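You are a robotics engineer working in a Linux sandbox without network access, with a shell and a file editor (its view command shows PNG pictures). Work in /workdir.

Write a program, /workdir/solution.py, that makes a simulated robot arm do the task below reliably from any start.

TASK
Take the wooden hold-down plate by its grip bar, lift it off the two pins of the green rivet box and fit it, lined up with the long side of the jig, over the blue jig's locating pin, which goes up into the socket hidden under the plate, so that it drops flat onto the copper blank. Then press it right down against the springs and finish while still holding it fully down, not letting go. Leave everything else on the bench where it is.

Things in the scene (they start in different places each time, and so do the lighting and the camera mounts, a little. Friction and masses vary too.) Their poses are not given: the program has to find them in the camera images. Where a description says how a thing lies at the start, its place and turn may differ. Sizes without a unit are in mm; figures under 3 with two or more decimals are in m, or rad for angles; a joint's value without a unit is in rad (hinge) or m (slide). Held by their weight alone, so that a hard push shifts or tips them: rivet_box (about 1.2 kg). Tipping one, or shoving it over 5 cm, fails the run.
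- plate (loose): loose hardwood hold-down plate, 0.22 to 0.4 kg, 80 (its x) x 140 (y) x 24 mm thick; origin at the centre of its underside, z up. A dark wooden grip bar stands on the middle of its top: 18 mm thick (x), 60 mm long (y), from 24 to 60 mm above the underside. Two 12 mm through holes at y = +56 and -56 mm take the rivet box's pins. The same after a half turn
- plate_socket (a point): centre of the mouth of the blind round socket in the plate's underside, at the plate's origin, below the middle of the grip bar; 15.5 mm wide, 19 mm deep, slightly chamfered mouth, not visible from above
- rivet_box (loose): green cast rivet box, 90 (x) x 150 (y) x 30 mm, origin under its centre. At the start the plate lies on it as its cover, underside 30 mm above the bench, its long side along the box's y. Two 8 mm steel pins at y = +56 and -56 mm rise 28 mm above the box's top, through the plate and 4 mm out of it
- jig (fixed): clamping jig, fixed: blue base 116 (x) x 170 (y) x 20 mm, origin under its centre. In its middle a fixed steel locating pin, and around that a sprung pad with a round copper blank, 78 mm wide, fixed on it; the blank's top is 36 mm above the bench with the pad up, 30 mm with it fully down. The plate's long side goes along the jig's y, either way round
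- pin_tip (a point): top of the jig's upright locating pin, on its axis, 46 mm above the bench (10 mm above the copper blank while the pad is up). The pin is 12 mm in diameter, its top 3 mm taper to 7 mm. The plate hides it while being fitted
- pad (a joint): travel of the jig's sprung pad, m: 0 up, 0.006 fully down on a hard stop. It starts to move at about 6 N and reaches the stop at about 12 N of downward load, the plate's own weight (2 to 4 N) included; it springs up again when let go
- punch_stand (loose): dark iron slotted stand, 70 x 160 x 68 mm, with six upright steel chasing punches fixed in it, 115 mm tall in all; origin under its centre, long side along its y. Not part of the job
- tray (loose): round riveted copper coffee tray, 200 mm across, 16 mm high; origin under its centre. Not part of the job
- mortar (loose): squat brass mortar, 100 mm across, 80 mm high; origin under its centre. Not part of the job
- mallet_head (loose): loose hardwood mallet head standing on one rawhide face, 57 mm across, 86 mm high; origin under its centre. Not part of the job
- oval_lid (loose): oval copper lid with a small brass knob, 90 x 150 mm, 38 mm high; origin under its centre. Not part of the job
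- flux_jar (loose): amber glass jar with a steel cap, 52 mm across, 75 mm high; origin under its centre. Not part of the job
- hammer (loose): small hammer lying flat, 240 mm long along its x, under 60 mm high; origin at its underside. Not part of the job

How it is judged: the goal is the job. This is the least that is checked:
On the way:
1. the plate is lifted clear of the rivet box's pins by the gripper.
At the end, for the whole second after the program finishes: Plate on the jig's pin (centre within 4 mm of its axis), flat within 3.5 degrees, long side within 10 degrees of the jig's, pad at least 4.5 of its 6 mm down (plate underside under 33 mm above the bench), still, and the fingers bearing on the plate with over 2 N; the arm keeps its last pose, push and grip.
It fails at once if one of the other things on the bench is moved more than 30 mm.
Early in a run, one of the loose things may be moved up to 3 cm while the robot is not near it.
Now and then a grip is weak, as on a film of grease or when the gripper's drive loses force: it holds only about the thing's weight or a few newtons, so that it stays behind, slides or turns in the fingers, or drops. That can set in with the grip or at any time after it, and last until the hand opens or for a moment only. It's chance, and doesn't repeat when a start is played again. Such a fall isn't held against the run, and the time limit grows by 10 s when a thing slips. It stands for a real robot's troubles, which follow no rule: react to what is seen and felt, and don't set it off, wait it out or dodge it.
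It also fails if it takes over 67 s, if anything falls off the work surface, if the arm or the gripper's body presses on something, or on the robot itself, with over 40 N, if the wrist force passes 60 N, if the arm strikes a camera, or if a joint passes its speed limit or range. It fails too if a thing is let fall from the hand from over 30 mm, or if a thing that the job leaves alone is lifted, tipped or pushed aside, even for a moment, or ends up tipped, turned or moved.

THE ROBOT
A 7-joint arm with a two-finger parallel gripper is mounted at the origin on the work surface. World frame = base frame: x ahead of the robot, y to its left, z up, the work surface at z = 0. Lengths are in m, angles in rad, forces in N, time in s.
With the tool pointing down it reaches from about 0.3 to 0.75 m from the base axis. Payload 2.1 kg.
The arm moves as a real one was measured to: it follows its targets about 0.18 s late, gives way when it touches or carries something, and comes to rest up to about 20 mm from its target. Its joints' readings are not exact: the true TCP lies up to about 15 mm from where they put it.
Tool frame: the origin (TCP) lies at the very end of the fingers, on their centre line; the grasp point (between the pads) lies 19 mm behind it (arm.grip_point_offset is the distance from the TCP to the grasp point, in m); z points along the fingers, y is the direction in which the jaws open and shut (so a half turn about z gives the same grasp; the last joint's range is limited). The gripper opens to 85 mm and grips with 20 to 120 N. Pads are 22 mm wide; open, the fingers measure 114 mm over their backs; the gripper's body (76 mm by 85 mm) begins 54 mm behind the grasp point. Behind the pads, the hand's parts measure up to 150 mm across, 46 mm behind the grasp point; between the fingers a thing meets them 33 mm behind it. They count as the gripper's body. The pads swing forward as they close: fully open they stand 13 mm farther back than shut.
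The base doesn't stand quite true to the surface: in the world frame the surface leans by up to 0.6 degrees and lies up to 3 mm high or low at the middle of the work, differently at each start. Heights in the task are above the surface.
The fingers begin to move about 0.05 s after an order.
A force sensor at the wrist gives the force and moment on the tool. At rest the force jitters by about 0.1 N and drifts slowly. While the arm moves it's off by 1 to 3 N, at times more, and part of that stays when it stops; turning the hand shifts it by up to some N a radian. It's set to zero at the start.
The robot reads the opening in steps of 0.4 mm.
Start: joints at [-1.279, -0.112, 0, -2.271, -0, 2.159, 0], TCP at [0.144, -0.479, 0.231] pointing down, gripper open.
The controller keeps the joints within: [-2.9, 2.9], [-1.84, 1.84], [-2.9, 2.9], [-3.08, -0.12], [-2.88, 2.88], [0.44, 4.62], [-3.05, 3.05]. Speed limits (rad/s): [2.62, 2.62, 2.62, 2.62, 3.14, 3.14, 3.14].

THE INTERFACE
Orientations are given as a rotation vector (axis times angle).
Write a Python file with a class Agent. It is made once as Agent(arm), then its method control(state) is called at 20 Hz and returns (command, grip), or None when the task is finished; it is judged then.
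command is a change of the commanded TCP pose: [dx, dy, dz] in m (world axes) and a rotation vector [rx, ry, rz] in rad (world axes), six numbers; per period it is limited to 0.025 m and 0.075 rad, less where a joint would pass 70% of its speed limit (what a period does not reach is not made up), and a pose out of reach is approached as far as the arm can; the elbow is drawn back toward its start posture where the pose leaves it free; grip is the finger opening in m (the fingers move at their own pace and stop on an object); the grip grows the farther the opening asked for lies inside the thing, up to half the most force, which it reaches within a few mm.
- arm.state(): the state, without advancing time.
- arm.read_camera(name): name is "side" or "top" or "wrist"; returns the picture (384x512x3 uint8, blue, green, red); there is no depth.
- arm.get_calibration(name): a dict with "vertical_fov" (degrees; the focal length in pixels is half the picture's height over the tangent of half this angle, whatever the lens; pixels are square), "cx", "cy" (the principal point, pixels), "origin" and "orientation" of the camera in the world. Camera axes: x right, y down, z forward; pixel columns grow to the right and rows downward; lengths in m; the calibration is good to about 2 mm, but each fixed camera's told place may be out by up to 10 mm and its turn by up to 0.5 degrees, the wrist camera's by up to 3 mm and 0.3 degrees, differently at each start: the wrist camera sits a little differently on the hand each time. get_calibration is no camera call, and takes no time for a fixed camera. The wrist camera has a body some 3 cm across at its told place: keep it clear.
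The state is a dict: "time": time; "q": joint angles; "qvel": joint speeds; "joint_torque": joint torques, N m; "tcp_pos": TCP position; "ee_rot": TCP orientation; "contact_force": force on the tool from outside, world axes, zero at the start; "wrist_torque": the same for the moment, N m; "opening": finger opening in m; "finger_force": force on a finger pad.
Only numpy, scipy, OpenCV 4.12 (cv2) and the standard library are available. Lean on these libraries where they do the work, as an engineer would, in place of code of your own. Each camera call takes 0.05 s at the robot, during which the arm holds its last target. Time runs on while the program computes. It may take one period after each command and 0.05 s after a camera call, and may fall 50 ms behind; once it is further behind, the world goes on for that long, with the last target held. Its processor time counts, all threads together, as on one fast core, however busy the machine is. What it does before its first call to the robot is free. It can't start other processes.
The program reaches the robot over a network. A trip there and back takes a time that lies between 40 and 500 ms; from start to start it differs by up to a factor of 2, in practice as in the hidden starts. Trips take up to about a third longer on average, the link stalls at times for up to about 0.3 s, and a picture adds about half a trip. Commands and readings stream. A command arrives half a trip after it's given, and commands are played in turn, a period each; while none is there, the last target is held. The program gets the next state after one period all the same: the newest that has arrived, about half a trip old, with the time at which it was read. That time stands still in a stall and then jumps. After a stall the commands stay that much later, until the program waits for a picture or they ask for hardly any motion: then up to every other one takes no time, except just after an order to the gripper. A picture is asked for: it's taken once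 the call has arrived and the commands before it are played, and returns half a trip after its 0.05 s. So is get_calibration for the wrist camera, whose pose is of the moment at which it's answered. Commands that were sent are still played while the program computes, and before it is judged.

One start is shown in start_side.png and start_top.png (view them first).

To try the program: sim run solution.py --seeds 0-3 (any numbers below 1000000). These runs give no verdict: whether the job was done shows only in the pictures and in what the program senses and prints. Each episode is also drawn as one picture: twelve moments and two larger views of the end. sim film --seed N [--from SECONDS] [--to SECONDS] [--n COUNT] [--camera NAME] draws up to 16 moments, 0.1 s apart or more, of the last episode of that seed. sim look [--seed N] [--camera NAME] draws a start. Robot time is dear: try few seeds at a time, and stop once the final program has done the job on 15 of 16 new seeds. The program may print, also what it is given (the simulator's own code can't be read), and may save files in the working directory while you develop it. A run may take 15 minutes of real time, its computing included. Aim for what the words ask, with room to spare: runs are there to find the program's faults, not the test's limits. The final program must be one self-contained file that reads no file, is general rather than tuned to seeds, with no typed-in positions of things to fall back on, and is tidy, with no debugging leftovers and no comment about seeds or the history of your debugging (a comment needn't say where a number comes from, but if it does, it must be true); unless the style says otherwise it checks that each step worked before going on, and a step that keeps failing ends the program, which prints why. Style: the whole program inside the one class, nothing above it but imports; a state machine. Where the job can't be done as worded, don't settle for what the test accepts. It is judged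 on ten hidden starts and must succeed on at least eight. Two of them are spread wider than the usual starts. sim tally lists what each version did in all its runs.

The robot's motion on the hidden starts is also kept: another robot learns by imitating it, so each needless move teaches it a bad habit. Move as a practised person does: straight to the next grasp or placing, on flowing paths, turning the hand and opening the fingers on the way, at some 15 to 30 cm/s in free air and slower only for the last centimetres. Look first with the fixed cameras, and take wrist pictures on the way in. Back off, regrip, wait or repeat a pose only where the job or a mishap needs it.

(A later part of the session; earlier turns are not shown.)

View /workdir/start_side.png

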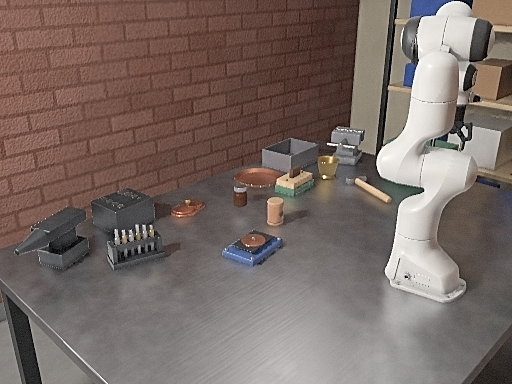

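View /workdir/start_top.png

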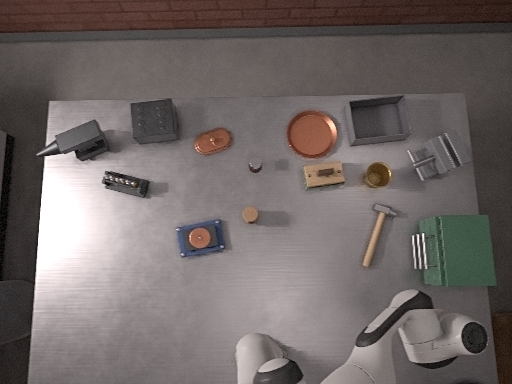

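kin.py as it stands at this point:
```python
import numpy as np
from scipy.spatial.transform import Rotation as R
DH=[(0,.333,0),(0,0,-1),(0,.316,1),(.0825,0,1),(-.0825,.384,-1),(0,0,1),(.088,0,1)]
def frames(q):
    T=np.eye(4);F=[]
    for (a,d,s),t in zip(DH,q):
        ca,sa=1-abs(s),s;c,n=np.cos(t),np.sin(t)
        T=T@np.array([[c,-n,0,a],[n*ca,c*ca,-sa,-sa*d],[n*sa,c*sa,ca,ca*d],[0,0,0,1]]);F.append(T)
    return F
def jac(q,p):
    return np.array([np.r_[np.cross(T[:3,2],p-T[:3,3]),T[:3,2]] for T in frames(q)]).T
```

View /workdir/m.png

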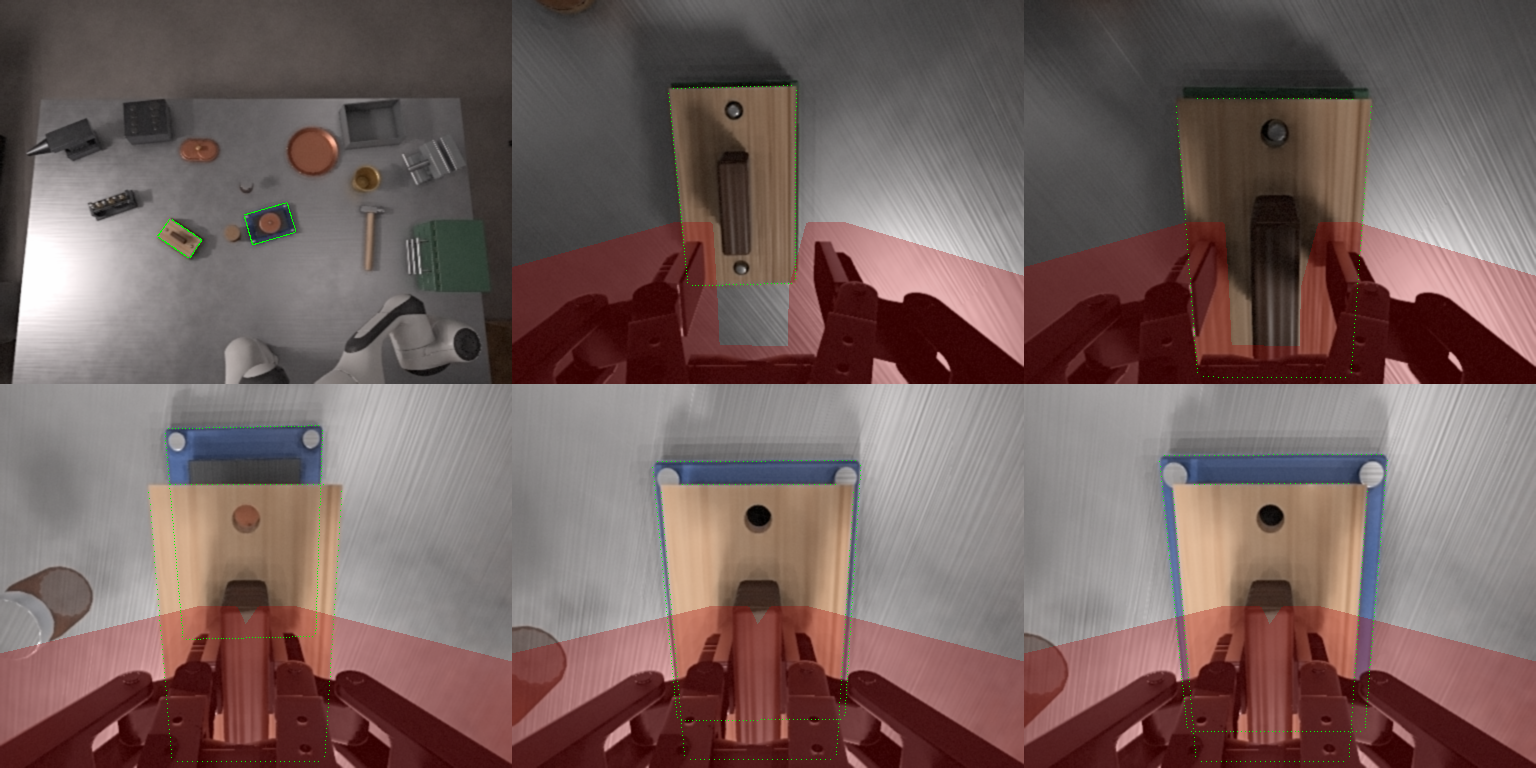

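```bash
cd /workdir; cat > j3.py <<'E'
import pickle,glob
from kin import *
np.set_printoptions(precision=2,suppress=True,linewidth=200)
log,pics,top=pickle.load(open(f'd/p1_1.pkl','rb'))
for st,p,r in log[:330:8]:
    e=np.r_[p-st['tcp_pos'],(R.from_rotvec(r)*R.from_rotvec(st['ee_rot']).inv()).as_rotvec()]
    print('%.2f'%st['time'],(np.linalg.pinv(jac(st['q'],st['tcp_pos']))@e*1e3).astype(int),(st['qvel']*1e3).astype(int),st['joint_torque'])
E
python3 j3.py; which gcc g++ cc; python3 -c "import numba"
```

```text
0.00 [ 0 -1  0 -1  0  0  0] [-2  0 -1  0  1  3  0] [ -0.04 -27.21  -0.18  23.29   0.67   2.52   0.03]
0.78 [ 16 -75  23 -89   3  16  74] [ 10   0  11 -38   1   0   0] [  0.91 -28.55   0.91  22.66   0.91   2.52   0.46]
1.18 [  37 -188   55 -206   28   43  160] [ 113 -316  137 -356   13   14  392] [  1.03 -28.22   0.82  22.52   1.53   2.9    0.54]
1.57 [  64 -238   97 -235   77   31  219] [ 229 -504  246 -499  179    0  591] [  0.96 -21.23  -0.29  22.44   1.54   2.75   0.53]
1.98 [ 119 -230  141 -172  141  -28  269] [ 468 -511  372 -415  354  -38  843] [  0.88 -13.22  -2.67  22.58   1.58   1.66   0.55]
2.38 [ 151 -115  183  -51  171  -31  319] [ 564 -255  530 -109  458  -66 1033] [ 0.51 -6.7  -5.81 22.16  1.63  1.81  0.54]
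2.78 [ 69  70 205  94 130  23 310] [ 392   27  516  160  231   26 1059] [ 0.28 -2.24 -8.99 23.29  1.58  3.12  0.53]
3.17 [-61 179 207 168  27  48 265] [108 548 430 408 -26 242 968] [ -0.15  -2.87 -10.49  21.95  -0.21   3.06   0.5 ]
3.58 [-104  175  169  144  -83   35  220] [   0  643  285  411 -574  153  961] [-0.11 -6.51 -8.35 22.46 -0.19  3.03  0.5 ]
3.98 [-24  97  40  59 -72  14 100] [ 226  479  -89  257 -451   16  566] [  0.22 -12.03  -4.7   23.15  -0.04   3.03   0.44]
4.38 [ -1  14   2  13 -20  11  28] [ 309   31 -321    5  -14    0    4] [  0.48 -16.92  -1.62  23.56  -0.15   2.96   0.51]
4.78 [ -1  15   1  13 -21  11  27] [ 280    3 -276    1   -9    0   10] [  0.17 -19.21  -1.77  23.34  -0.13   2.87   0.51]
5.44 [  0  47   3  -2 -46  56  47] [ 74   7 -78   0  -9   0   4] [  0.34 -21.9   -1.61  23.28  -0.15   2.94   0.51]
5.84 [  2  55  -1 -19 -50  79  48] [ 216  267 -218  -49 -174  266  122] [  0.11 -23.83  -0.73  20.52  -0.18   3.01   0.51]
6.24 [  3 -11  -1  -8 -18  23  27] [ 180   -1 -178    4    0    6   -1] [  0.39 -28.32   0.6   21.16  -0.04   3.1    0.47]
6.64 [  1 -13  -1  -8  -9  21  21] [ 153    0 -154    0    0    5    1] [  0.17 -29.5    0.22  21.25   0.29   3.05   0.43]
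7.33 [ -1 -54   3   1  20 -27   0] [ 37   1 -40   0   0   0   0] [  0.28 -30.82   0.05  21.52   0.61   3.03   0.39]
7.72 [ -3 -80   3   9  44 -74 -27] [ 116 -222 -107  104   70 -294    0] [  0.33 -32.31  -0.27  23.23   1.5    1.96  -0.05]
8.12 [ -61  -82  -64  -86   49   13 -320] [  17  -11 -191   -6    0  -21 -441] [ -2.1  -29.82  -3.38  21.01   1.57   1.91  -0.64]
8.53 [ -93  -95 -114 -101   23   30 -490] [ -222  -136  -433  -158     0     0 -1386] [ -2.32 -30.6   -2.22  21.36   1.32   2.51  -0.58]
8.92 [ -72   -6  -97    0   -5   16 -399] [ -276     1  -384     0    -1     8 -1416] [ -0.93 -29.03  -0.64  22.14   0.45   2.91  -0.49]
9.32 [ -9  27 -15  33   7   2 -90] [-154   68  -97   91    0    0 -580] [  0.22 -27.32   0.69  23.22   0.56   2.83  -0.39]
9.72 [ -1  10  -2  17   8   1 -29] [ 0  4 11  1  0  0  0] [ -1.04 -28.46   0.42  23.48   0.54   2.87  -0.51]
10.12 [ -2  10  -4  17   9   1 -30] [-43   0  38  -1   0  -1  -1] [ -1.38 -28.41   0.36  23.44   0.58   2.86  -0.51]
10.83 [ -2  72  -5 -18  18  98 -36] [-24  40  25   0  -1  50   0] [ -1.39 -27.     0.35  21.98   0.67   2.98  -0.51]
11.23 [ -5  30   0 -11  26  49 -39] [-33 314  35 -58  -1 329  -3] [ -1.39 -31.29   0.19  20.76   1.17   2.93  -0.51]
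11.62 [ -7 -14   1  -6  26   9 -39] [-27   3  25   0   0   6   1] [ -1.4  -32.72   0.16  20.62   1.1    2.9   -0.5 ]
12.03 [ -6 -14   1  -6  24   8 -38] [-23   0  24   0   0   0   0] [ -1.41 -32.76   0.18  20.65   1.06   2.92  -0.49]
12.70 [ -7  18   1 -13  26  47 -39] [-15   0  16   0   1  12   0] [ -1.43 -31.68   0.21  19.92   1.03   2.96  -0.49]
13.10 [ -8  13   3  -8  27  32 -40] [-17 132  17 -17   0 134   1] [ -1.42 -31.81   0.22  19.25   1.1    2.93  -0.5 ]
13.51 [ -9  -6   4  -7  26  14 -39] [-14   1  14  -1   0   2   0] [ -1.41 -32.62   0.24  19.3    1.04   2.93  -0.47]
13.91 [ -9  -6   3  -7  25  14 -38] [-11   0  11   3  -1  -1   0] [ -1.42 -32.63   0.26  19.31   0.98   2.94  -0.48]
14.56 [ -8  -1   3   0  24  12 -37] [-7  0  8  0  0  4  1] [ -1.42 -32.53   0.29  19.75   0.95   2.94  -0.46]
14.97 [ -8   2   3   6  24   9 -36] [-11  -2   8   0  -1   2   1] [ -1.39 -32.48   0.32  19.98   0.91   2.94  -0.46]
15.36 [ -8   7   3  13  23   6 -36] [-8  0  5  0 -2  1  0] [ -1.44 -32.43   0.3   20.19   0.88   2.94  -0.43]
15.75 [ -8   5   3   9  22   7 -35] [-4  0  7  1  0  0  1] [ -1.43 -32.32   0.31  20.63   0.87   2.95  -0.42]
16.17 [ -8   2   3   6  22   8 -35] [-7 -1  5 -1  0  1  0] [ -1.4  -32.41   0.36  20.18   0.83   2.91  -0.44]
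16.57 [ -8  -1   2   0  21  10 -35] [-5  0  4  0  0  0  0] [ -1.44 -32.49   0.33  19.7    0.8    2.88  -0.44]
16.94 [ -8  -6   2  -7  20  12 -35] [-2  0  4  0  0  1 -1] [ -1.42 -32.48   0.35  19.7    0.79   2.88  -0.43]
17.37 [ -8 -11   2 -13  19  14 -35] [-2  0  2  1  0  0  1] [ -1.42 -32.57   0.37  19.23   0.76   2.84  -0.45]
17.76 [ -7 -11   3 -14  19  14 -33] [-4  0  4  1  0  0  0] [ -1.39 -32.65   0.37  18.77   0.74   2.82  -0.46]
18.17 [ -6 -11   3 -14  18  14 -30] [-2  0 15  0  0  0 -1] [ -1.39 -32.7    0.27  18.77   0.75   2.83  -0.36]
which: no gcc in (/usr/local/sbin:/usr/local/bin:/usr/sbin:/usr/bin:/sbin:/bin)
which: no g++ in (/usr/local/sbin:/usr/local/bin:/usr/sbin:/usr/bin:/sbin:/bin)
which: no cc in (/usr/local/sbin:/usr/local/bin:/usr/sbin:/usr/bin:/sbin:/bin)
Traceback (most recent call last):
  File "<string>", line 1, in <module>
    import numba
ModuleNotFoundError: No module named 'numba'
```

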